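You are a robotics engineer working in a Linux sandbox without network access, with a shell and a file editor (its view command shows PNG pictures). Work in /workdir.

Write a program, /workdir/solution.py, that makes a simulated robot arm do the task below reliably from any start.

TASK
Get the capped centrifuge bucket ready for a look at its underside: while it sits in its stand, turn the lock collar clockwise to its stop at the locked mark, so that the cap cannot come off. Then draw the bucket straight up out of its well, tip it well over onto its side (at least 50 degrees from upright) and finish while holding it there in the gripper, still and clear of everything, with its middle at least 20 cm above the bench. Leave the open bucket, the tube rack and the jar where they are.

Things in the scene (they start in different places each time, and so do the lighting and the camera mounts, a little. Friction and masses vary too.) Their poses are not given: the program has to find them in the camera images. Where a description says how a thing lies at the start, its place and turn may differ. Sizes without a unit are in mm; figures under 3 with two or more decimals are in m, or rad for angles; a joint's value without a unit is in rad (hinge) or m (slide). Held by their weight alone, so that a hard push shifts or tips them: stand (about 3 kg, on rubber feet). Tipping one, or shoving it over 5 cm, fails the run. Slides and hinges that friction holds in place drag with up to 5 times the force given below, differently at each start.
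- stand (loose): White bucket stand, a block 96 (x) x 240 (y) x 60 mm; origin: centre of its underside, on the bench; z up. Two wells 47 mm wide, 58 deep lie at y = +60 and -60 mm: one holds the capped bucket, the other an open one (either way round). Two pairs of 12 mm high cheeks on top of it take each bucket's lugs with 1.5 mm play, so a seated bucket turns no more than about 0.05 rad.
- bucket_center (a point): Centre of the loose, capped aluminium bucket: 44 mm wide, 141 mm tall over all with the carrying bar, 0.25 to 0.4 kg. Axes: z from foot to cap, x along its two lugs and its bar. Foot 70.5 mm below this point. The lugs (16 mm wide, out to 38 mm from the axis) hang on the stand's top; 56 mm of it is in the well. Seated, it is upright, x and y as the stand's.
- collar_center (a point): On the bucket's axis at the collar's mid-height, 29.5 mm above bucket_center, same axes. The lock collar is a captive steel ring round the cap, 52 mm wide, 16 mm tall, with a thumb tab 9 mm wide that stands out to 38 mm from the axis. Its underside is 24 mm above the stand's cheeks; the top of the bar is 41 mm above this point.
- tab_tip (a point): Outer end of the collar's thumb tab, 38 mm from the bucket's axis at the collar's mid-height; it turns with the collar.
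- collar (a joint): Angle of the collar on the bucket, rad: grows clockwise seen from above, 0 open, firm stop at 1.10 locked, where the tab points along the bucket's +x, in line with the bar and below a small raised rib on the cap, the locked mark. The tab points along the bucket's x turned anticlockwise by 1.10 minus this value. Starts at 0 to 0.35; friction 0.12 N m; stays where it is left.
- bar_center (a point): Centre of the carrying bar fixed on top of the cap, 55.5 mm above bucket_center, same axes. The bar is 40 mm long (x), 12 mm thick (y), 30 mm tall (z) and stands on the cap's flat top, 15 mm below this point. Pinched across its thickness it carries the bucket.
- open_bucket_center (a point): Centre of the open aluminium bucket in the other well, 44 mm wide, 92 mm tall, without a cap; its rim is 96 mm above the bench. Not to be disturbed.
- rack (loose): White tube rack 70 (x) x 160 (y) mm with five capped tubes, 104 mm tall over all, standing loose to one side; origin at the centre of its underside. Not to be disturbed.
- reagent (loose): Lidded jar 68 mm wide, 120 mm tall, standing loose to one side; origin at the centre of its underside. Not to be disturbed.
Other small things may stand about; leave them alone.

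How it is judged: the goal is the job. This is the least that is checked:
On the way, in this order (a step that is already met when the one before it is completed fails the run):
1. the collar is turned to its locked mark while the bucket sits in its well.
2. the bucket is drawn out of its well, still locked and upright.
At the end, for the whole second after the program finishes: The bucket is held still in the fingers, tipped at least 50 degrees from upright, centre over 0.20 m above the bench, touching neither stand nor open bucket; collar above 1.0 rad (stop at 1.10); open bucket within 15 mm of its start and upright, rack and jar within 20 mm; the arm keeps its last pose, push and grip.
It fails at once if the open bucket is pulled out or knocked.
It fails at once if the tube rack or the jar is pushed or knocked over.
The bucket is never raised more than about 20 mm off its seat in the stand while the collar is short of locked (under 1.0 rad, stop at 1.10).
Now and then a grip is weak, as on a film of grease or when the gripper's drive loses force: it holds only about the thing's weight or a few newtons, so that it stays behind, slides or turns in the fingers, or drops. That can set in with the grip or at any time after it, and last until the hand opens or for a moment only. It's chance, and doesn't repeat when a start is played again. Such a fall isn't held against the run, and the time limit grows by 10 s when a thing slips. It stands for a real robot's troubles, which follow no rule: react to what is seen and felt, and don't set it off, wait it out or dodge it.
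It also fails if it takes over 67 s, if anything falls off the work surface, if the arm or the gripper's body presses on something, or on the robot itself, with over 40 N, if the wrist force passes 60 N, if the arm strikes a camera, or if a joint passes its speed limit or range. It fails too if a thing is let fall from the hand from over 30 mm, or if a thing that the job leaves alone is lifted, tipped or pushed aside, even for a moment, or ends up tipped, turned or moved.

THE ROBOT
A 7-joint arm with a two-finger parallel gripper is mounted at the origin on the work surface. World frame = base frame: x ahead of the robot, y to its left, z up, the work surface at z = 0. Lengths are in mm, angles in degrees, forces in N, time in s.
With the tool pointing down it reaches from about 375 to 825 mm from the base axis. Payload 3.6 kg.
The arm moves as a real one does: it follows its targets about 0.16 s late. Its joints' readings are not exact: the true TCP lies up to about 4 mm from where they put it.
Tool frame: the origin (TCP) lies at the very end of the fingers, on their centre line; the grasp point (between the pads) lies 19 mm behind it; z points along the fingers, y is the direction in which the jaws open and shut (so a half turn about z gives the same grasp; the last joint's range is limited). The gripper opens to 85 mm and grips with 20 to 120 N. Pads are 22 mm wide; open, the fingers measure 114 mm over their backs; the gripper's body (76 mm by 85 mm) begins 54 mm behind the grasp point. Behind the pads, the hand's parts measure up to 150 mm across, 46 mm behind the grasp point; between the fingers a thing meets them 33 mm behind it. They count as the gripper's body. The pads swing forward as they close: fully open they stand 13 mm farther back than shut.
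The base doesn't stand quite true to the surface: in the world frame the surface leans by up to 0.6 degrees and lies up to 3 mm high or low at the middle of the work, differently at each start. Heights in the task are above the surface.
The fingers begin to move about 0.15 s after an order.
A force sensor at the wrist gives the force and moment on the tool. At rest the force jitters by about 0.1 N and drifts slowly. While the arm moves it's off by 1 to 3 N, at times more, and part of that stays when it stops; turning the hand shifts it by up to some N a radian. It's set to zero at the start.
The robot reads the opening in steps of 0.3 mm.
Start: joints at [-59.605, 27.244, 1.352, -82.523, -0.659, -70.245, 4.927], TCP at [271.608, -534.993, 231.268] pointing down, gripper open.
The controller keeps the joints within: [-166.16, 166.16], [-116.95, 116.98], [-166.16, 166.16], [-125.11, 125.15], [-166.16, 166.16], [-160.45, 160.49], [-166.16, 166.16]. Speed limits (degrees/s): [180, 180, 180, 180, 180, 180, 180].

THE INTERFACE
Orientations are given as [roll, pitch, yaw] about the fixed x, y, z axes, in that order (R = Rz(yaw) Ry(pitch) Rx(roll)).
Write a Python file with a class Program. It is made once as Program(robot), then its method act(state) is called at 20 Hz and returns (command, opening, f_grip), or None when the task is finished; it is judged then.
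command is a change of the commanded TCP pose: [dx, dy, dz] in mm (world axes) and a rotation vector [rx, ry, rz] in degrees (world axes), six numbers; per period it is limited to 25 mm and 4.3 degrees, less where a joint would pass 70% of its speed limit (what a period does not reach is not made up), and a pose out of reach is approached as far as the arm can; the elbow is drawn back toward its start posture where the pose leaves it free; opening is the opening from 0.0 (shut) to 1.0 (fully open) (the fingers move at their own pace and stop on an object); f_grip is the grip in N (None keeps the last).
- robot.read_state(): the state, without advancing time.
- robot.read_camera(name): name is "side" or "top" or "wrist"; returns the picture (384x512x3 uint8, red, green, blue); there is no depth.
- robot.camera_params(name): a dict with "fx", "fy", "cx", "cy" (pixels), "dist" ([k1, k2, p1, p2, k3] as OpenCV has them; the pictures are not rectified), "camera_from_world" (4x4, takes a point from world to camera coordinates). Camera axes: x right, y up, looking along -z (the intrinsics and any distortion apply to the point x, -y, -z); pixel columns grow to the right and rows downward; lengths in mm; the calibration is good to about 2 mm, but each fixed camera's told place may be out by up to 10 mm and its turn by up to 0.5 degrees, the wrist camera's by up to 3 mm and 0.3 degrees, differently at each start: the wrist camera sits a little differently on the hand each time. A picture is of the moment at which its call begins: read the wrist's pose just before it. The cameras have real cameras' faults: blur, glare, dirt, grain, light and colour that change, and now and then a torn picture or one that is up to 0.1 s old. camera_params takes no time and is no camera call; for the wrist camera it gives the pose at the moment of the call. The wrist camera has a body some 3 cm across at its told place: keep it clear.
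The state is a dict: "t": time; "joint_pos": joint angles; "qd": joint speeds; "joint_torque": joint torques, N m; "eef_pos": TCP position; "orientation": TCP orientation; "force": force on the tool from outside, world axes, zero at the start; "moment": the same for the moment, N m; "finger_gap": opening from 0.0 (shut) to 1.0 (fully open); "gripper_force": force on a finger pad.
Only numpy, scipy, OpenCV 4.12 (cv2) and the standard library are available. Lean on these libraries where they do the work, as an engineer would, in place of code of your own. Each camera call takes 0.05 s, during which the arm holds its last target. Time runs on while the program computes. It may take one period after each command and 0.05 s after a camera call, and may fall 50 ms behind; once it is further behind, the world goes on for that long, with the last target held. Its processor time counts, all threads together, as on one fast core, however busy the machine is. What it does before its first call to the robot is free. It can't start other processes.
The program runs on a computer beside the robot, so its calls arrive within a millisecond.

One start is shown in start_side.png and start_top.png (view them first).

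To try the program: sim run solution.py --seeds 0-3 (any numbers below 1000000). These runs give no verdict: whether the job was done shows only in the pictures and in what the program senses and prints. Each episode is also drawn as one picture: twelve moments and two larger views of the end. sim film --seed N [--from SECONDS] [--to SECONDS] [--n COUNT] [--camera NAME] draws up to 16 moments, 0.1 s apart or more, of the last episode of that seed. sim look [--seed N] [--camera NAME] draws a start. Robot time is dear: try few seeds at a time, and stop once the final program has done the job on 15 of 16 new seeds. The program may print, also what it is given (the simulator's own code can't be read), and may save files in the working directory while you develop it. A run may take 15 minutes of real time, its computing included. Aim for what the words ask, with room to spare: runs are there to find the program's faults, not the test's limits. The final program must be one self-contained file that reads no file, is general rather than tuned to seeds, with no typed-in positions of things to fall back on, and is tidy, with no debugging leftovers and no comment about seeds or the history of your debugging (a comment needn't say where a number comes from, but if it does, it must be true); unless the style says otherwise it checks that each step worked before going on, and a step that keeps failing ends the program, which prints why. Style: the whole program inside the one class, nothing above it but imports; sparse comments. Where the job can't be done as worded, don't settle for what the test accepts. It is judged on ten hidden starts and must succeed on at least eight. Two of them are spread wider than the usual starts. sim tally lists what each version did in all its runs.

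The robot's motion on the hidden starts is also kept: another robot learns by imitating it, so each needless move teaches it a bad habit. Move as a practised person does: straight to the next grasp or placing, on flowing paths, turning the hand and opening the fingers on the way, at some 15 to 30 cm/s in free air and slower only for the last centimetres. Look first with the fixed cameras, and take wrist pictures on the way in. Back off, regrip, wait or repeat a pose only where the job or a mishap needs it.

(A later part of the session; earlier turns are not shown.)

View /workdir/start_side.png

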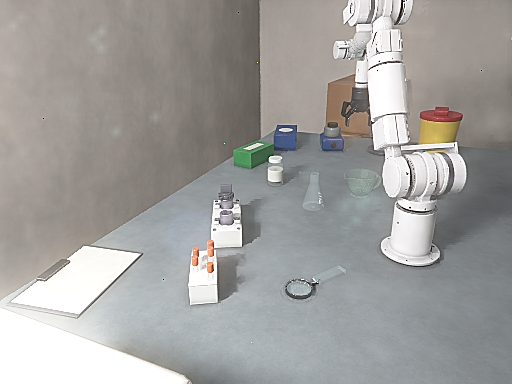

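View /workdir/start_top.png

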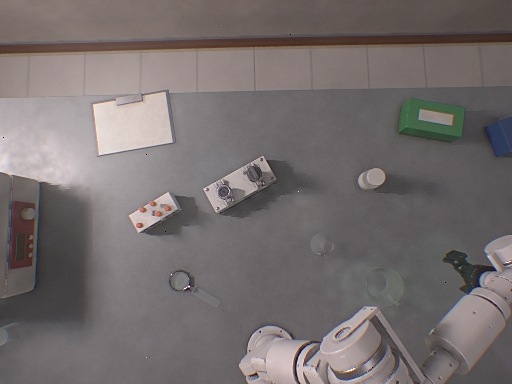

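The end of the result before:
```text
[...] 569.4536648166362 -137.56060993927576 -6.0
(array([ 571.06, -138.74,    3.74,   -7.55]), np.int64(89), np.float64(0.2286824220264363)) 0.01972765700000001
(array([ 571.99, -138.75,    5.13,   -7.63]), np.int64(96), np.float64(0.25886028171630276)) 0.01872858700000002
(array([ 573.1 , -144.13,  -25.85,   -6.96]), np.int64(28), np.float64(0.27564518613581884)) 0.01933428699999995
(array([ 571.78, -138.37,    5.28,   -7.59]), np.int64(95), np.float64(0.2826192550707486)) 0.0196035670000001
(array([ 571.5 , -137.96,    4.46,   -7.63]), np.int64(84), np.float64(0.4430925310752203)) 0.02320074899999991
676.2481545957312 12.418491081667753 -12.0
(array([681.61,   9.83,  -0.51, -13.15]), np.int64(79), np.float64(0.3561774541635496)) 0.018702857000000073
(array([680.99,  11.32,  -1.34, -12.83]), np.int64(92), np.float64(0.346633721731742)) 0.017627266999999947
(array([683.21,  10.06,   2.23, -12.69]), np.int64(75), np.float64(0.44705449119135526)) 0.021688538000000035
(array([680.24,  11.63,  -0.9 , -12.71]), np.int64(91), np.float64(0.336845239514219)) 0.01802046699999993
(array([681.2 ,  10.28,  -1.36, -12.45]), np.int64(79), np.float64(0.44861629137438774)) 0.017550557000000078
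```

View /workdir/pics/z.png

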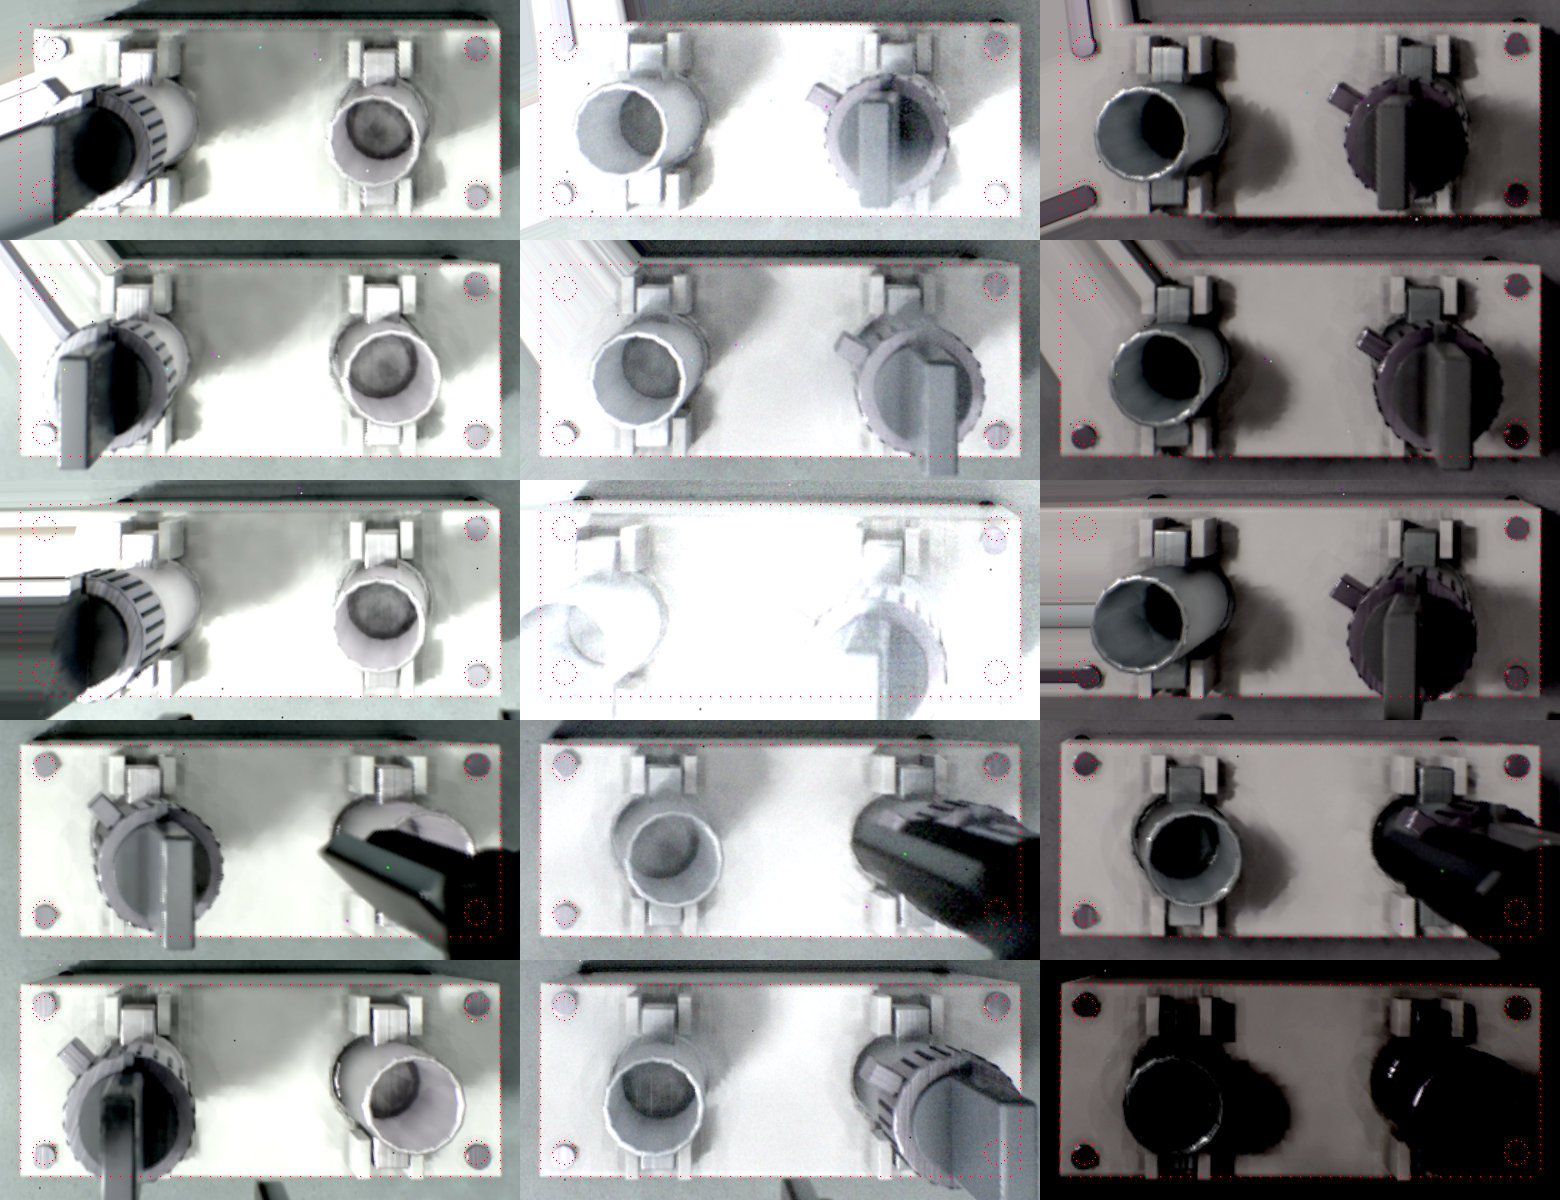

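```bash
cd /workdir; cat > solution.py <<'E'
import cv2
import numpy as np
from scipy.optimize import least_squares
from scipy.spatial.transform import Rotation


class Program:
    UP = np.array([0.0, 0.0, 1.0])
    PERIOD, LAG, STROKE = 0.05, 0.16, 85.0
    COLLAR_TCP, BAR_TCP = 97.5, 119.5

    class Failed(Exception):
        pass

    def __init__(self, robot):
        self.robot = robot
        self.outline = self.stand_outline()
        self.state = robot.read_state()
        self.pos, self.rot = self.hand_pose()
        self.sent_pos, self.sent_rot = self.pos.copy(), self.rot
        self.sent = [np.r_[self.state["t"], self.pos]]
        self.bias = np.zeros(3)
        self.gap, self.grip = self.STROKE, 60.0
        self.fits, self.tabs = [], []
        self.last_look = -1.0
        self.steps = self.job()

    def act(self, state):
        self.state = state
        try:
            next(self.steps)
        except StopIteration:
            return None
        except self.Failed as why:
            print("Stopped:", why)
            return None
        shift = self.limit(self.pos - self.bias - self.sent_pos, 24.0)
        turn = self.limit((self.rot * self.sent_rot.inv()).as_rotvec(degrees=True), 4.2)
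        self.sent_pos = self.sent_pos + shift
        self.sent_rot = Rotation.from_rotvec(turn, degrees=True) * self.sent_rot
        self.sent = self.sent[-12:] + [np.r_[self.robot.read_state()["t"], self.sent_pos]]
        return np.r_[shift, turn], self.gap / self.STROKE, self.grip

    def job(self):
        self.survey()
        yield from self.approach()
        yield from self.lock()
        yield from self.take()

    def approach(self):
        start, rot0 = self.pos.copy(), self.rot
        goal, yaw = self.well(self.COLLAR_TCP), self.stand[3] + self.tab
        s, v = 0.0, 0.0
        u = np.linspace(0, 1, 200)
        while s < 1:
            over = np.r_[goal[:2], 245.0]
            path = over + np.outer((1-u)**3, start-over) + np.outer(u**3, goal-over)
            arc = np.r_[0, np.cumsum(np.linalg.norm(np.diff(path, axis=0), axis=1))]
            done = np.interp(s, u, arc)
            left = arc[-1] - done
            if 15 < left < 260 and self.state["t"] - self.last_look > 0.19:
                self.look()
            goal += self.limit(0.35 * (self.well(self.COLLAR_TCP) - goal), 8)
            yaw += np.clip(0.3 * (self.stand[3] + self.tab - yaw), -1.5, 1.5)
            v = min(v + 35, 290, 25 + 1.8 * left)
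            s = np.interp(done + v * self.PERIOD, arc, u)
            self.pos = np.array([np.interp(s, u, c) for c in path.T])
            k = self.ease(done / (arc[-1] - 90))
            self.rot = Rotation.from_rotvec(k * (self.down(yaw) * rot0.inv()).as_rotvec()) * rot0
            if left < 100:
                self.trim()
                self.gap = 76.0
            yield

    def trim(self):
        sent = np.array(self.sent)
        due = [np.interp(self.state["t"] - self.LAG, sent[:, 0], c) for c in sent[:, 1:].T]
        self.bias += 0.15 * (self.state["eef_pos"] - due - self.bias)

    def comply(self, zero):
        f = (self.state["force"] - zero) * [1, 1, 0]
        self.pos = self.pos + self.limit(0.03 * (f - self.limit(f, 3.0)), 0.6)

    def lock(self):
        self.gap, self.grip = 0.0, 50.0
        zero, m0 = self.state["force"].copy(), self.state["moment"][2]
        for i in range(16):
            self.comply(zero)
            yield
        self.look()
        yaw = self.rot.as_euler("xyz", degrees=True)[2] - self.stand[3]
        v = 0
        while yaw > -14:
            v = min(v + 10, 60, max(14, 3.5 * yaw))
            yaw -= v * self.PERIOD
            self.rot = self.down(self.stand[3] + yaw)
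            self.comply(zero)
            yield
            if self.state["moment"][2] - m0 > 1.0:
                break
        for i in range(3):
            yield
        self.gap = 64.0
        for i in range(8):
            yield
        self.look()

    def move(self, pos, rot, time):
        p0, r0 = self.pos.copy(), self.rot
        n = int(time / self.PERIOD)
        for i in range(n):
            k = self.ease((i + 1) / n)
            self.pos = p0 + k * (pos - p0)
            self.rot = Rotation.from_rotvec(k * (rot * r0.inv()).as_rotvec()) * r0
            yield

    def take(self):
        yield from self.move(self.pos + (self.BAR_TCP - self.COLLAR_TCP) * self.UP, self.down(self.stand[3]), 0.5)
        self.look()
        self.gap, self.grip = 0.0, 100.0
        zero = self.state["force"].copy()
        for i in range(22):
            self.comply(zero)
            yield
        self.look()
        yield from self.move(self.pos + 130 * self.UP, self.rot, 1.4)
        self.look()
        yield from self.move(self.pos + 20 * self.UP, self.rot * Rotation.from_euler("x", 70 * self.side, degrees=True), 1.8)
        for i in range(12):
            yield
        self.look()

    # ---- geometry ----

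    @staticmethod
    def limit(v, size):
        return v * min(1.0, size / max(np.linalg.norm(v), 1e-9))

    @staticmethod
    def ease(u):
        u = np.clip(u, 0.0, 1.0)
        return u * u * (3 - 2 * u)

    @staticmethod
    def down(yaw):
        return Rotation.from_euler("xyz", [180.0, 0.0, yaw], degrees=True)

    @staticmethod
    def place(pose, points):
        c, s = np.cos(np.radians(pose[3])), np.sin(np.radians(pose[3]))
        return np.asarray(points) @ np.array([[c, s, 0], [-s, c, 0], [0, 0, 1]]) + pose[:3]

    @staticmethod
    def spokes(degrees):
        a = np.radians(degrees)
        return np.stack([np.cos(a), np.sin(a), 0 * a], -1)

    def hand_pose(self):
        return np.array(self.state["eef_pos"]), Rotation.from_euler("xyz", self.state["orientation"], degrees=True)

    def well(self, z):
        return self.place(self.stand, [0.0, 60.0 * self.side, z])

    def stand_outline(self):
        """Points on the rim and the screws of the stand's top, with normals towards the darker side."""
        rows = []
        for s in (1, -1):
            rows += [[48 * s, y, 60, s, 0, 0, 0] for y in range(-115, 116, 5)]
            rows += [[x, 120 * s, 60, 0, s, 0, 0] for x in range(-44, 45, 4)]
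            for y in (108, -108):
                rows += [[*([36 * s, y, 61] + 5.5 * n), *-n, 1] for n in self.spokes(np.arange(0, 360, 22.5))]
        rows = np.array(rows, float)
        return rows[:, :3], rows[:, 3:6], rows[:, 6] > 0

    # ---- vision ----

    def picture(self, name):
        cam = self.robot.camera_params(name)
        grey = cv2.cvtColor(self.robot.read_camera(name).astype(np.float32), cv2.COLOR_RGB2GRAY)
        return dict(cam, image=np.log(cv2.GaussianBlur(grey, (0, 0), 0.7) + 4 + 0.15 * float(grey.mean())),
                    eye=np.linalg.inv(cam["camera_from_world"])[:3, 3])

    @staticmethod
    def project(view, points):
        pose = view["camera_from_world"]
        q = points @ pose[:3, :3].T + pose[:3, 3]
        depth = np.maximum(-q[..., 2], 1.0)
        x, y = q[..., 0] / depth, -q[..., 1] / depth
        k1, k2, p1, p2, k3 = view["dist"]
        r = np.minimum(x * x + y * y, 2.0)
        g = 1 + r * (k1 + r * (k2 + r * k3))
        return np.stack([view["fx"] * (x * g + 2 * p1 * x * y + p2 * (r + 2 * x * x)) + view["cx"],
                         view["fy"] * (y * g + 2 * p2 * x * y + p1 * (r + 2 * y * y)) + view["cy"]], -1)

    def sample(self, view, points):
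        """Log brightness at a 2-D array of world points; NaN outside the picture."""
        return cv2.remap(view["image"], self.project(view, points).astype(np.float32), None,
                         cv2.INTER_LINEAR, borderValue=np.nan)

    def survey(self):
        for _ in range(5):
            top, side = self.picture("top"), self.picture("side")
            score, self.stand = self.find_stand(top)
            if score > 0.55:
                break
        else:
            raise self.Failed("the stand is not to be seen")
        self.stand = self.fit_edges(top, self.stand, (8.0, 5.0), 10.0)[0]
        self.votes = self.capped_from_afar(top, side, 1) - self.capped_from_afar(top, side, -1)
        self.side = 1 if self.votes > 0 else -1
        self.tab = 53.0

    def find_stand(self, view):
        n, step, middle = 281, 4.0, np.array([600.0, 0.0])
        u = (np.arange(n) - n // 2) * step
        x, y = np.meshgrid(u + middle[0], u + middle[1])
        flat = self.sample(view, np.stack([x, y, np.full_like(x, 60.0)], -1))
        flat = np.nan_to_num(flat, nan=np.nanmedian(flat))
        reach = ((np.hypot(x, y) > 330) & (np.hypot(x, y) < 870) & (x > 200)).astype(np.uint8)
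        best = (-np.inf, None)
        for yaw in np.arange(-90.0, 90.0, 3.0):
            m = cv2.getRotationMatrix2D((n // 2, n // 2), yaw, 1)
            f = cv2.warpAffine(flat, m, (n, n), borderMode=cv2.BORDER_REPLICATE)
            gx = cv2.blur(np.clip(2.2 * cv2.Sobel(f, -1, 1, 0), -1, 1), (1, 57))
            gy = cv2.blur(np.clip(2.2 * cv2.Sobel(f, -1, 0, 1), -1, 1), (21, 1))
            sides = np.array([np.roll(gx, 12, 1), -np.roll(gx, -12, 1), np.roll(gy, 30, 0), -np.roll(gy, -30, 0)])
            _, score, _, at = cv2.minMaxLoc((sides.mean(0) + sides.min(0)) / 2, cv2.warpAffine(reach, m, (n, n)))
            if score > best[0]:
                xy = (cv2.invertAffineTransform(m) @ [*at, 1] - n // 2) * step + middle
                best = (score, np.r_[xy, 0.0, yaw])
        return best

    def capped_from_afar(self, top, side, sign):
        ring = self.spokes(np.arange(0, 360, 15))

        def level(view, radii, z):
            points = [0, 60 * sign, z] + np.multiply.outer(radii, ring)
            return np.nan_to_num(self.sample(view, self.place(self.stand, points)).mean())

        return level(top, [3, 7, 10], 95) - level(top, [20, 22, 24], 104) - 0.5 * level(side, [4, 10, 16], 116)

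    def fit_edges(self, view, pose, reaches, hold_height):
        points, normals, screw = self.outline
        for reach in reaches:
            u = np.linspace(-reach, reach, 33)
            world = self.place(pose, points)
            n = self.place(pose, points + normals) - world
            fall = -np.gradient(self.sample(view, world[:, None] + u[:, None] * n[:, None]), u, axis=1)
            fall = np.nan_to_num(fall)
            peak = fall.argmax(1)
            clean = screw | (((view["eye"] - world) * n).sum(1) < 0) | (reach == reaches[-1])
            ok = clean & (peak > 0) & (peak < len(u) - 1) & (fall.max(1) > 0.015)
            if ok.sum() < 20:
                return pose, 0
            found = self.project(view, world + u[peak, None] * n)[ok]
            along = (self.project(view, world + np.cross(n, self.UP)) - self.project(view, world))[ok]
            across = along[:, ::-1] * [1, -1] / np.linalg.norm(along, axis=1, keepdims=True)
            prior = pose
            fit = least_squares(
                lambda q: np.r_[((self.project(view, self.place(q, points[ok])) - found) * across).sum(1),
                                (q - prior) * [0.05, 0.05, hold_height, 0.05]],
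                pose, loss="cauchy", f_scale=0.7, max_nfev=8)
            pose = fit.x
        return pose, int((np.abs(fit.fun[:-4]) < 0.8).sum())

    def match_stand(self, view):
        points, normals, screw = self.outline
        step, margin = 1.5, 18
        x, y = np.meshgrid(np.arange(-34 - margin, 35 + margin) * step, np.arange(-82 - margin, 83 + margin) * step)
        flat = self.sample(view, self.place(self.stand, np.stack([x, y, np.full_like(x, 60.0)], -1)))
        grad = np.nan_to_num(np.dstack([cv2.Sobel(flat, -1, 1, 0), cv2.Sobel(flat, -1, 0, 1)]))
        grad = cv2.GaussianBlur(grad / (np.linalg.norm(grad, axis=2, keepdims=True) + 0.3), (0, 0), 0.8)
        world = self.place(self.stand, points)
        clean = screw | (((view["eye"] - world) * (self.place(self.stand, points + normals) - world)).sum(1) < 0)
        template = np.zeros((165, 69, 2), np.float32)
        col, row = (np.round(points[:, :2] / step).astype(int) + [34, 82]).T
        template[row, col] = -normals[:, :2] * np.where(clean, 1.0, 0.3)[:, None]
        at = cv2.minMaxLoc(cv2.matchTemplate(grad, template, cv2.TM_CCORR))[3]
        return np.r_[self.place(self.stand, np.r_[(np.array(at) - margin) * step, 0.0]), self.stand[3]]

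    def find_tab(self, view, pose):
        angles = np.arange(-180.0, 180.0, 1.5)
        out, across = self.spokes(angles)[:, None], self.spokes(angles + 90)[:, None]
        r, w = np.linspace(29, 37, 7)[:, None], np.linspace(-3.5, 3.5, 5)[:, None]

        def step(points, normal):
            points = points + [0, 60 * self.side, 111]
            a, b = (self.sample(view, self.place(pose, points + s * normal)) for s in (1.3, -1.3))
            return np.tanh(4 * np.nan_to_num(a - b)).mean(1)

        edges = np.array([step(r * out + 4.5 * across, across), step(r * out - 4.5 * across, -across),
                          step(38 * out + w * across, out)])
        score = (edges.mean(0) + edges[:2].min(0)) / 2
        return angles[score.argmax()], score.max()

    def look(self):
        self.last_look = self.state["t"]
        view = self.picture("wrist")
        pose, support = self.fit_edges(view, self.match_stand(view), (4.0, 2.5, 2.0), 0.1)
        tab, score = self.find_tab(view, pose)
        print(round(self.state["t"], 2), self.state["eef_pos"].round(), pose.round(1), support, tab, round(score, 2))
        if support < 55:
            return
        self.fits.append(pose)
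        self.stand = np.median(self.fits[-5:], axis=0)
        if score > 0.3 and 35 < tab < 72:
            self.tabs.append(tab)
            self.tab = np.median(self.tabs)
E
cat > wrap.txt <<'E'

import pickle as _pk, time as _tm
_Base = Program
class _Rob:
    def __init__(s, r): s.r = r; s.pics = []
    def read_state(s): return s.r.read_state()
    def camera_params(s, n): return s.r.camera_params(n)
    def read_camera(s, n):
        st, c = s.r.read_state(), s.r.camera_params(n); im = s.r.read_camera(n)
        s.pics.append((n, st, c, im)); return im
class Program(_Base):
    def __init__(s, r):
        s._log = []; s._last=None; _Base.__init__(s, _Rob(r))
    def act(s, st):
        o = _Base.act(s, st)
        g = s.steps; ph = []
        while g is not None and hasattr(g,'gi_code'): ph.append(g.gi_code.co_name); g = g.gi_yieldfrom
        s._log.append((st, s.pos.copy(), s.rot.as_euler('xyz', degrees=True), s.bias.copy(), s.gap, '/'.join(ph[1:])))
        if o is None:
            for n in ('top','side','wrist'): s.robot.read_camera(n)
            name = 'd/r_%d.pkl' % (abs(s.robot.camera_params('top')['camera_from_world'][0, 3]) * 1e4)
            _pk.dump(dict(log=s._log, pics=s.robot.pics, stand=s.stand, side=s.side), open(name, 'wb'))
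            print('LOG', name, 'side', s.side, round(s.votes, 2), s.stand.round(1), 'gap', round(st['finger_gap']*85,1), 'F', st['force'].round(1), 'M', st['moment'].round(2), 'q', st['joint_pos'].round())
        return o
E
cat > run.sh <<'E'
#!/bin/bash
cat solution.py wrap.txt $2 > dev.py
sim run dev.py --seeds $1 | tee last.txt | grep -v "drawn"
python3 - <<'P'
import re,os
for l in open('last.txt'):
    m=re.match(r'seed (\d+):',l)
    if m:s=m[1]
    m=re.search(r'LOG (\S+)',l)
    if m:os.rename(m[1],'d/s%s.pkl'%s)
P
grep drawn last.txt | head -1
E
chmod +x run.sh
cat > tr.py <<'E'
import pickle,sys,numpy as np
np.set_printoptions(precision=2,suppress=True,linewidth=220)
d=pickle.load(open('d/s%s.pkl'%sys.argv[1],'rb'));a,b,k=float(sys.argv[2]),float(sys.argv[3]),int(sys.argv[4])
f=lambda v,n=1:' '.join('%*.*f'%(5,n,x) for x in v)
for st,p,r,bias,gap,ph in d['log'][::k]:
    if a<=st['t']<=b:print('%.2f'%st['t'],f(st['eef_pos']),'e',f(st['eef_pos']-p),'yaw',f([st['orientation'][2]-d['stand'][3],r[2]-d['stand'][3]]),'F',f(st['force']),'M',f(st['moment'],2),'g',f([st['finger_gap']*85,st['gripper_force']]),ph[-18:])
E
./run.sh 4-5; python3 tr.py 4 3.5 20 2
```

```text
seed 4: ran (14.55 s, 0.05 s of it while the program computed)
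  peaks (forces smoothed over 0.04 s; joint_speed as a share of its limit): {'wrist_N': 7.27, 'joint_speed': 0.37}
  printed:
    2.15 [ 514. -119.  239.] [601.9   1.3   1.4 -23.8] 91 -111.0 0.66
    2.35 [539. -72. 237.] [602.3   1.    3.3 -24. ] 115 -115.5 0.59
    2.55 [564. -42. 232.] [ 6.03e+02  1.00e-01  3.80e+00 -2.43e+01] 142 39.0 0.51
    2.75 [586. -11. 225.] [ 6.039e+02  1.000e-01  6.000e+00 -2.450e+01] 152 42.0 0.89
    2.95 [606.  30. 210.] [ 6.044e+02  6.000e-01  6.200e+00 -2.450e+01] 139 43.5 0.94
    3.15 [621.  50. 187.] [ 6.033e+02  3.000e-01  4.100e+00 -2.430e+01] 93 33.0 0.5
    3.35 [629.  54. 163.] [ 6.029e+02  5.000e-01  3.500e+00 -2.440e+01] 74 30.0 0.85
    3.55 [630.  54. 142.] [602.    0.9   2.  -24.9] 84 30.0 0.84
    3.75 [629.  54. 127.] [ 6.034e+02  3.000e-01  3.000e+00 -2.410e+01] 71 30.0 0.87
    5.1 [627.  55.  98.] [ 6.034e+02  5.000e-01  1.800e+00 -2.410e+01] 60 31.5 0.56
    7.5 [627.  56.  98.] [599.6 -19.4  10.5 -26. ] 44 28.5 0.57
    8.05 [626.  55. 114.] [ 5.976e+02  3.700e+00  4.000e-01 -2.350e+01] 32 -6.0 0.83
    9.2 [628.  55. 121.] [602.2   1.2   1.2 -26.2] 87 -9.0 0.64
    10.6 [628.  55. 245.] [601.9   1.2   1.5 -26.4] 125 150.0 0.84
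    13.05 [628.  55. 271.] [602.9  -1.1   1.8 -24.9] 0 -36.0 0.08
    LOG d/r_29059.pkl side 1 0.19 [602.2   0.9   1.8 -24.9] gap 10.1 F [ 1.6 -0.8 -7. ] M [-1.43  0.58 -0.04] q [-36.  31.  19. -97.  68. -68. -32.]
seed 5: ran (14.51 s, 0.06 s of it while the program computed)
  peaks (forces smoothed over 0.04 s; joint_speed as a share of its limit): {'wrist_N': 9.04, 'joint_speed': 0.31}
  printed:
    1.96 [ 537. -198.  239.] [678.5  23.5 -24.  -11.3] 41 -165.0 0.39
    2.16 [ 567. -161.  236.] [680.8  11.9   1.9 -11.9] 50 -165.0 0.51
    2.36 [ 593. -131.  232.] [ 6.813e+02  1.290e+01 -5.000e-01 -1.230e+01] 62 -45.0 0.81
    2.56 [620. -96. 222.] [681.5  11.7   1.1 -12.8] 90 57.0 0.99
    2.76 [646. -65. 204.] [682.1  11.7   1.3 -13.4] 102 57.0 0.99
    2.96 [660. -54. 178.] [683.5  12.7   3.8 -13.6] 82 -16.5 0.97
    3.16 [668. -49. 155.] [ 6.818e+02  1.200e+01  1.000e-01 -1.330e+01] 71 -12.0 0.79
    3.36 [669. -48. 136.] [684.6  14.2   4.9 -13.2] 90 -1.5 0.87
    3.56 [668. -46. 121.] [684.7  14.5   4.7 -13.2] 81 0.0 0.89
    4.86 [670. -45.  99.] [685.6  15.3   5.  -13.2] 66 3.0 0.91
    7.46 [671. -42.  98.] [ 6.827e+02  1.050e+01  4.000e-01 -1.440e+01] 57 -3.0 0.72
    8.01 [668. -45. 115.] [684.8  10.6   2.7 -14.7] 42 -3.0 0.8
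    9.16 [670. -46. 121.] [684.4  10.7   2.5 -14.6] 50 0.0 0.79
    10.56 [670. -45. 246.] [681.9   9.8   0.  -14.4] 134 -153.0 0.91
    13.01 [670. -46. 272.] [684.7  11.3   3.7 -14.5] 32 -60.0 0.31
    LOG d/r_49318.pkl side -1 -0.62 [684.6  14.2   4.7 -13.2] gap 9.8 F [-0.5  2.7 -7.5] M [ 1.77 -0.47 -0.11] q [  27.   60.  -17.  -58.  -45. -101.   34.]
2 run
seed 4 drawn, picture: /workdir/pics/film_17_4.png
3.50 629.8  53.7 146.3 e   2.0  -1.1  14.5 yaw  42.9  42.6 F   3.6  -0.6   0.3 M -0.02 -0.12  0.04 g  76.0   0.0 approach
3.65 629.2  54.2 132.7 e   1.1  -0.7   8.5 yaw  42.7  42.5 F   3.3  -0.2  -1.9 M -0.02 -0.11  0.04 g  76.0   0.0 approach
3.75 628.7  54.5 126.5 e   0.6  -0.5   8.6 yaw  42.6  42.4 F   3.9  -1.0   0.6 M -0.02 -0.11  0.04 g  76.0   0.0 approach
3.90 628.3  55.1 118.1 e   0.2   0.0   5.7 yaw  42.5  42.5 F   3.2  -1.0  -0.5 M -0.02 -0.11  0.04 g  76.0   0.0 approach
4.00 628.4  55.3 113.5 e   0.3   0.2   5.5 yaw  42.5  42.5 F   3.6  -1.6  -0.3 M -0.02 -0.11  0.04 g  76.0   0.0 approach
4.10 628.2  55.5 108.8 e   0.1   0.3   4.4 yaw  42.5  42.5 F   3.8  -1.1  -0.7 M -0.02 -0.11  0.04 g  76.0   0.0 approach
4.20 628.2  55.7 104.8 e   0.1   0.5   3.5 yaw  42.5  42.5 F   3.8  -1.4  -0.1 M -0.03 -0.11  0.05 g  76.0   0.0 approach
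4.30 628.2  56.7 101.5 e   0.1   1.5   0.5 yaw  42.6  42.5 F   4.0  -1.3  -1.0 M -0.04 -0.11  0.04 g  76.0   0.0 lock
4.40 628.1  57.3  99.4 e   0.0   2.1  -1.6 yaw  42.7  42.5 F   3.8  -1.0   0.1 M -0.03 -0.12  0.05 g  76.0   0.0 lock
4.50 627.5  56.9  98.5 e  -0.6   1.8  -2.5 yaw  42.7  42.5 F   3.8  -0.9  -0.2 M -0.02 -0.12  0.05 g  70.3   0.0 lock
4.60 626.8  56.1  97.9 e  -1.3   1.0  -3.1 yaw  42.6  42.5 F   3.7  -0.9  -0.2 M -0.03 -0.12  0.04 g  56.0   0.0 lock
4.70 626.8  55.4  98.2 e  -1.3   0.2  -2.8 yaw  42.6  42.5 F   4.0  -0.3   4.3 M  0.15 -0.08  0.05 g  49.7  52.9 lock
4.80 626.8  55.4  98.3 e  -1.3   0.3  -2.7 yaw  42.6  42.5 F   3.6  -0.9   3.3 M  0.03 -0.10  0.05 g  49.7  52.8 lock
4.90 626.8  55.4  98.3 e  -1.3   0.3  -2.7 yaw  42.6  42.5 F   2.7  -0.8   3.4 M  0.03  0.11  0.05 g  49.7  52.7 lock
5.00 627.1  55.4  98.3 e  -1.0   0.3  -2.7 yaw  42.6  42.5 F   2.4  -0.6   3.0 M  0.03  0.13  0.05 g  49.7  52.7 lock
5.10 627.4  55.4  98.3 e  -0.7   0.2  -2.7 yaw  42.6  42.0 F   2.7  -0.5   2.1 M  0.03  0.09  0.05 g  49.7  52.7 lock
5.25 627.7  55.3  98.3 e  -0.4   0.2  -2.7 yaw  42.5  39.5 F   3.0  -0.6   1.2 M  0.03  0.06  0.05 g  49.7  52.6 lock
5.35 627.9  55.1  98.3 e  -0.2  -0.0  -2.7 yaw  41.5  35.0 F   2.2  -1.7   0.6 M -0.16  0.07  0.13 g  49.7  52.5 lock
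5.45 628.0  54.2  98.3 e  -0.1  -0.9  -2.7 yaw  38.8  29.0 F   0.8  -0.1   1.2 M  0.24  0.33  0.33 g  49.7  52.6 lock
5.55 628.1  54.4  98.3 e   0.1  -0.7  -2.7 yaw  34.3  23.0 F   0.6  -1.7   1.8 M -0.21  0.43  0.34 g  49.7  52.5 lock
5.65 628.1  54.5  98.3 e   0.0  -0.7  -2.7 yaw  28.9  17.0 F   0.4  -1.0   2.4 M -0.17  0.45  0.34 g  49.7  52.6 lock
5.75 628.0  54.5  98.3 e   0.0  -0.6  -2.7 yaw  23.0  11.7 F   0.6  -1.8   3.1 M -0.19  0.46  0.33 g  49.7  52.6 lock
5.85 628.0  54.6  98.3 e   0.1  -0.5  -2.7 yaw  17.3   8.2 F  -1.3  -2.4   2.0 M -0.25  0.45  0.32 g  49.7  52.6 lock
5.95 628.0  54.7  98.3 e   0.2  -0.4  -2.7 yaw  12.4   5.7 F  -0.8  -2.5   1.7 M -0.28  0.43  0.32 g  49.7  52.6 lock
6.05 628.0  54.7  98.3 e   0.3  -0.3  -2.7 yaw   8.9   4.1 F   0.1  -1.8   1.5 M -0.25  0.38  0.31 g  49.7  52.6 lock
6.15 628.0  54.7  98.3 e   0.3  -0.3  -2.7 yaw   6.3   2.7 F  -0.0  -1.9   1.0 M -0.23  0.34  0.31 g  49.7  52.5 lock
6.25 628.0  54.8  98.4 e   0.4  -0.3  -2.7 yaw   4.4   1.3 F   0.1  -2.0   0.9 M -0.25  0.22  0.30 g  49.7  52.5 lock
6.35 627.9  54.8  98.4 e   0.4  -0.2  -2.7 yaw   2.8  -0.1 F   0.1  -2.2  -0.1 M -0.21  0.12  0.31 g  49.7  52.4 lock
6.45 627.9  54.8  98.4 e   0.4  -0.3  -2.6 yaw   1.3  -1.5 F   1.3  -2.0  -1.3 M -0.19  0.02  0.30 g  49.7  52.4 lock
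6.55 627.9  54.8  98.4 e   0.3  -0.3  -2.6 yaw  -0.1  -2.9 F   2.2  -1.7  -1.7 M -0.18 -0.09  0.31 g  49.7  52.3 lock
6.65 627.9  54.8  98.4 e   0.3  -0.2  -2.6 yaw  -1.5  -4.3 F   1.8  -1.8  -2.0 M -0.18 -0.09  0.30 g  49.7  52.3 lock
6.75 627.9  54.8  98.4 e   0.3  -0.2  -2.6 yaw  -2.9  -5.7 F   1.5  -1.6  -2.5 M -0.18 -0.11  0.31 g  49.7  52.2 lock
6.85 627.9  54.8  98.4 e   0.3  -0.2  -2.6 yaw  -4.3  -7.1 F   1.7  -1.4  -3.0 M -0.17 -0.10  0.50 g  49.7  52.2 lock
6.95 627.9  54.9  98.4 e   0.4  -0.1  -2.6 yaw  -5.4  -7.8 F   2.1  -1.9  -3.2 M -0.28 -0.10  1.11 g  49.7  52.3 lock
7.05 628.6  54.9  98.5 e   1.0  -0.1  -2.5 yaw  -6.6  -7.8 F   3.3  -4.9  -5.0 M -0.83 -0.32  1.06 g  49.7  52.7 lock
7.15 628.7  54.9  98.5 e   1.2  -0.2  -2.5 yaw  -7.3  -7.8 F   4.2  -2.6  -6.1 M -0.24 -0.56  1.22 g  49.7  52.8 lock
7.25 628.7  54.9  98.5 e   1.1  -0.1  -2.5 yaw  -7.5  -7.8 F   5.2  -3.4  -5.7 M -0.49 -0.77  1.26 g  49.7  52.9 lock
7.35 626.3  56.5  98.1 e  -1.3   1.4  -2.9 yaw  -8.4  -7.8 F   1.7  -1.0   0.0 M -0.02 -0.05  0.01 g  62.7   0.0 lock
7.45 626.8  56.4  98.0 e  -0.8   1.3  -3.0 yaw  -8.2  -7.8 F   1.1  -0.9  -0.3 M -0.02 -0.04  0.01 g  63.9   0.0 lock
7.60 627.8  55.9  98.0 e   0.3   0.8  -5.3 yaw  -8.0  -7.0 F   1.4  -0.8   0.2 M -0.03 -0.05  0.01 g  63.9   0.0 take/move
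7.70 628.2  55.7  98.2 e   0.6   0.6 -10.5 yaw  -7.7  -4.9 F   1.6  -0.8  -0.3 M -0.03 -0.03  0.01 g  63.9   0.0 take/move
7.80 628.7  55.6 101.2 e   1.2   0.6 -14.1 yaw  -6.5  -2.4 F   2.3  -1.1  -0.7 M -0.02 -0.06  0.01 g  63.9   0.0 take/move
7.90 627.7  55.3 106.3 e   0.2   0.3 -14.4 yaw  -4.6  -0.3 F   2.3  -0.1   0.0 M -0.02 -0.04  0.01 g  63.9   0.0 take/move
8.00 626.6  55.1 111.7 e  -1.0   0.0 -11.3 yaw  -2.3   0.6 F   1.2   0.2   0.1 M -0.02 -0.05  0.02 g  63.9   0.0 take/move
8.15 626.1  54.8 118.0 e  -1.4  -0.2  -5.1 yaw  -0.0   0.6 F   1.6  -2.0   0.5 M -0.03 -0.06  0.01 g  63.9   0.0 take
8.25 626.6  54.9 119.5 e  -0.9  -0.2  -3.5 yaw   0.4   0.6 F   1.9  -0.9   0.3 M -0.02 -0.06  0.01 g  63.9   0.0 take
8.35 627.0  55.0 120.0 e  -0.6   0.0  -3.0 yaw   0.6   0.6 F   1.6  -0.8  -0.1 M -0.02 -0.06  0.01 g  51.0   0.0 take
8.45 627.2  55.1 120.2 e  -0.4   0.1  -2.8 yaw   0.6   0.6 F   1.5  -0.9  -0.1 M -0.02 -0.05  0.01 g  36.1   0.0 take
8.55 627.3  55.2 120.4 e  -0.2   0.1  -2.6 yaw   0.6   0.6 F   1.6  -1.0  -0.2 M -0.03 -0.05  0.02 g  20.9   0.0 take
8.65 627.6  55.2 120.7 e   0.1   0.2  -2.3 yaw   0.5   0.6 F   2.3  -1.5  -1.3 M -0.07 -0.05  0.02 g  10.1  98.4 take
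8.75 627.6  55.2 120.7 e   0.1   0.2  -2.3 yaw   0.5   0.6 F   1.8  -1.1   0.1 M -0.05 -0.04  0.01 g  10.1  98.8 take
8.85 627.6  55.2 120.7 e   0.1   0.2  -2.3 yaw   0.5   0.6 F   1.6  -1.0   0.9 M -0.03 -0.03  0.01 g  10.1  98.8 take
8.95 627.6  55.2 120.7 e   0.1   0.2  -2.3 yaw   0.5   0.6 F   1.4  -1.2  -0.2 M -0.06  0.04 -0.00 g  10.1  98.8 take
9.05 627.7  55.2 120.7 e   0.1   0.2  -2.3 yaw   0.5   0.6 F   0.8  -1.1  -0.5 M -0.08  0.09  0.01 g  10.1  98.8 take
9.15 627.7  55.2 120.7 e   0.2   0.2  -2.3 yaw   0.6   0.6 F   1.2  -1.2  -1.1 M -0.07  0.07  0.01 g  10.1  98.8 take
9.30 627.8  55.2 120.8 e   0.2   0.2  -4.3 yaw   0.6   0.6 F   1.4  -1.3  -1.9 M -0.06  0.04  0.02 g  10.1  98.7 take/move
9.40 627.8  55.3 120.9 e   0.3   0.3  -9.8 yaw   0.6   0.6 F   1.5  -1.2  -3.9 M -0.02 -0.03  0.02 g  10.1  98.6 take/move
9.50 627.1  55.3 122.8 e  -0.5   0.2 -16.6 yaw   0.6   0.6 F   1.7  -1.4  -4.3 M -0.03 -0.03  0.01 g  10.1  98.5 take/move
9.60 626.7  55.3 128.7 e  -0.9   0.3 -21.8 yaw   0.6   0.6 F   1.5  -1.0  -3.8 M -0.03 -0.05  0.02 g  10.1  98.4 take/move
9.70 627.1  55.2 137.8 e  -0.5   0.1 -25.5 yaw   0.6   0.6 F   1.4  -1.4  -3.3 M -0.03 -0.05  0.01 g  10.1  98.4 take/move
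9.80 627.3  55.1 149.1 e  -0.3   0.1 -28.2 yaw   0.6   0.6 F   2.0  -2.3  -3.0 M -0.03 -0.05  0.02 g  10.1  98.4 take/move
9.90 627.5  55.2 161.9 e  -0.0   0.1 -29.7 yaw   0.6   0.6 F  -0.2  -1.6  -3.3 M -0.03 -0.04  0.01 g  10.1  98.4 take/move
10.00 627.6  55.2 175.7 e   0.1   0.1 -30.1 yaw   0.6   0.6 F   1.4  -1.9  -2.9 M -0.02 -0.04  0.01 g  10.1  98.4 take/move
10.10 627.7  55.2 190.0 e   0.1   0.2 -29.4 yaw   0.6   0.6 F   0.7  -0.8  -4.2 M -0.03 -0.04  0.01 g  10.1  98.4 take/move
10.20 627.7  55.2 204.0 e   0.2   0.2 -27.3 yaw   0.6   0.6 F   2.0  -0.0  -2.8 M -0.02 -0.04  0.01 g  10.1  98.4 take/move
10.30 627.7  55.2 217.2 e   0.2   0.2 -24.0 yaw   0.6   0.6 F   1.6  -1.0  -4.0 M -0.03 -0.04  0.02 g  10.1  98.4 take/move
10.40 627.7  55.2 228.9 e   0.2   0.1 -19.6 yaw   0.6   0.6 F   1.2  -0.2  -3.7 M -0.03 -0.03  0.01 g  10.1  98.4 take/move
10.50 627.7  55.2 238.6 e   0.2   0.1 -13.9 yaw   0.6   0.6 F   0.7  -1.6  -3.9 M -0.03 -0.04  0.01 g  10.1  98.4 take/move
10.60 627.7  55.2 245.5 e   0.2   0.1  -7.6 yaw   0.6   0.6 F   1.6  -1.5  -3.8 M -0.02 -0.03  0.02 g  10.1  98.4 take/move
10.75 627.6  55.2 249.8 e   0.1   0.1  -3.6 yaw   0.6   0.6 F   1.6  -1.4  -3.9 M -0.03 -0.03  0.02 g  10.1  98.4 take/move
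10.85 627.8  55.9 251.1 e   0.2   0.9  -3.0 yaw   0.7   0.6 F   0.5  -0.2  -4.4 M  0.02  0.13  0.02 g  10.1  98.4 take/move
10.95 630.3  56.5 252.7 e   2.7   1.4  -2.3 yaw   0.7   0.6 F   2.6  -0.8  -3.3 M -0.06 -0.08  0.01 g  10.1  98.4 take/move
11.05 628.4  55.8 252.9 e   0.8   0.8  -3.3 yaw   0.7   0.6 F   1.7   0.0  -3.3 M -0.13 -0.05  0.01 g  10.1  98.4 take/move
11.15 628.1  55.6 253.7 e   0.6   0.5  -3.8 yaw   0.7   0.6 F   2.0  -1.3  -3.6 M -0.21  0.03  0.01 g  10.1  98.4 take/move
11.25 628.0  55.4 254.8 e   0.4   0.4  -4.2 yaw   0.7   0.6 F   1.4  -1.2  -4.5 M -0.30  0.09  0.01 g  10.1  98.4 take/move
11.35 627.8  55.3 256.1 e   0.3   0.3  -4.5 yaw   0.7   0.6 F   0.7  -1.3  -5.1 M -0.42  0.13  0.00 g  10.1  98.4 take/move
11.45 627.6  55.1 257.4 e   0.0   0.1  -4.8 yaw   0.8   0.6 F   2.2   0.0  -5.0 M -0.50  0.17  0.01 g  10.1  98.4 take/move
11.55 627.3  53.6 258.5 e  -0.3  -1.5  -5.3 yaw   0.9   0.6 F   1.3  -0.8  -5.3 M -0.68  0.23 -0.00 g  10.1  98.3 take/move
11.65 627.0  53.3 259.8 e  -0.6  -1.8  -5.7 yaw   0.9   0.6 F   2.1  -0.8  -5.6 M -0.77  0.27 -0.01 g  10.1  98.3 take/move
11.75 626.5  51.5 261.4 e  -1.0  -3.6  -5.7 yaw   0.7   0.6 F   1.9  -1.2  -7.1 M -0.99  0.37 -0.01 g  10.1  98.4 take/move
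11.85 627.7  48.4 265.1 e   0.1  -6.7  -3.5 yaw   0.3   0.6 F   0.8  -2.0  -5.1 M -0.96  0.42  0.03 g  10.1  98.5 take/move
11.95 628.7  44.7 266.2 e   1.1 -10.4  -3.6 yaw  -0.1   0.6 F   1.3  -3.3  -5.2 M -1.31  0.48 -0.10 g  10.1  98.5 take/move
12.05 628.5  45.4 267.4 e   1.0  -9.7  -3.7 yaw  -0.1   0.6 F   1.3  -1.6  -6.5 M -1.18  0.50 -0.01 g  10.1  98.5 take/move
12.15 628.6  45.2 268.2 e   1.0  -9.8  -3.8 yaw  -0.1   0.6 F   1.2  -1.3  -6.5 M -1.27  0.53 -0.03 g  10.1  98.6 take/move
12.25 628.6  45.1 269.0 e   1.1  -9.9  -3.6 yaw  -0.2   0.6 F   2.0  -0.1  -7.5 M -1.32  0.55 -0.04 g  10.1  98.6 take/move
12.35 628.7  45.0 269.7 e   1.1 -10.0  -3.3 yaw  -0.2   0.6 F   2.4  -1.0  -6.6 M -1.36  0.57 -0.04 g  10.1  98.6 take/move
12.45 628.7  44.9 270.2 e   1.2 -10.1  -2.8 yaw  -0.3   0.6 F   1.7  -1.3  -7.7 M -1.44  0.61 -0.06 g  10.1  98.7 take
12.55 628.6  47.0 270.9 e   1.0  -8.0  -2.1 yaw  -0.2   0.6 F   2.1  -1.2  -7.8 M -1.41  0.60 -0.05 g  10.1  98.6 take
12.65 628.3  50.2 271.1 e   0.7  -4.8  -1.9 yaw   0.1   0.6 F   2.3  -0.4  -7.2 M -1.41  0.59 -0.04 g  10.1  98.7 take
12.75 628.0  52.3 271.0 e   0.5  -2.8  -2.0 yaw   0.2   0.6 F   1.2  -0.7  -7.1 M -1.42  0.59 -0.03 g  10.1  98.7 take
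12.85 627.9  53.3 270.8 e   0.3  -1.7  -2.2 yaw   0.3   0.6 F   1.7  -0.9  -7.3 M -1.42  0.58 -0.04 g  10.1  98.7 take
12.95 627.8  54.1 270.7 e   0.2  -1.0  -2.3 yaw   0.4   0.6 F   1.6  -1.0  -7.4 M -1.42  0.58 -0.05 g  10.1  98.7 take
13.05 627.7  54.7 270.6 e   0.1  -0.3  -2.4 yaw   0.4   0.6 F   1.6  -0.8  -7.0 M -1.43  0.58 -0.04 g  10.1  98.7
```

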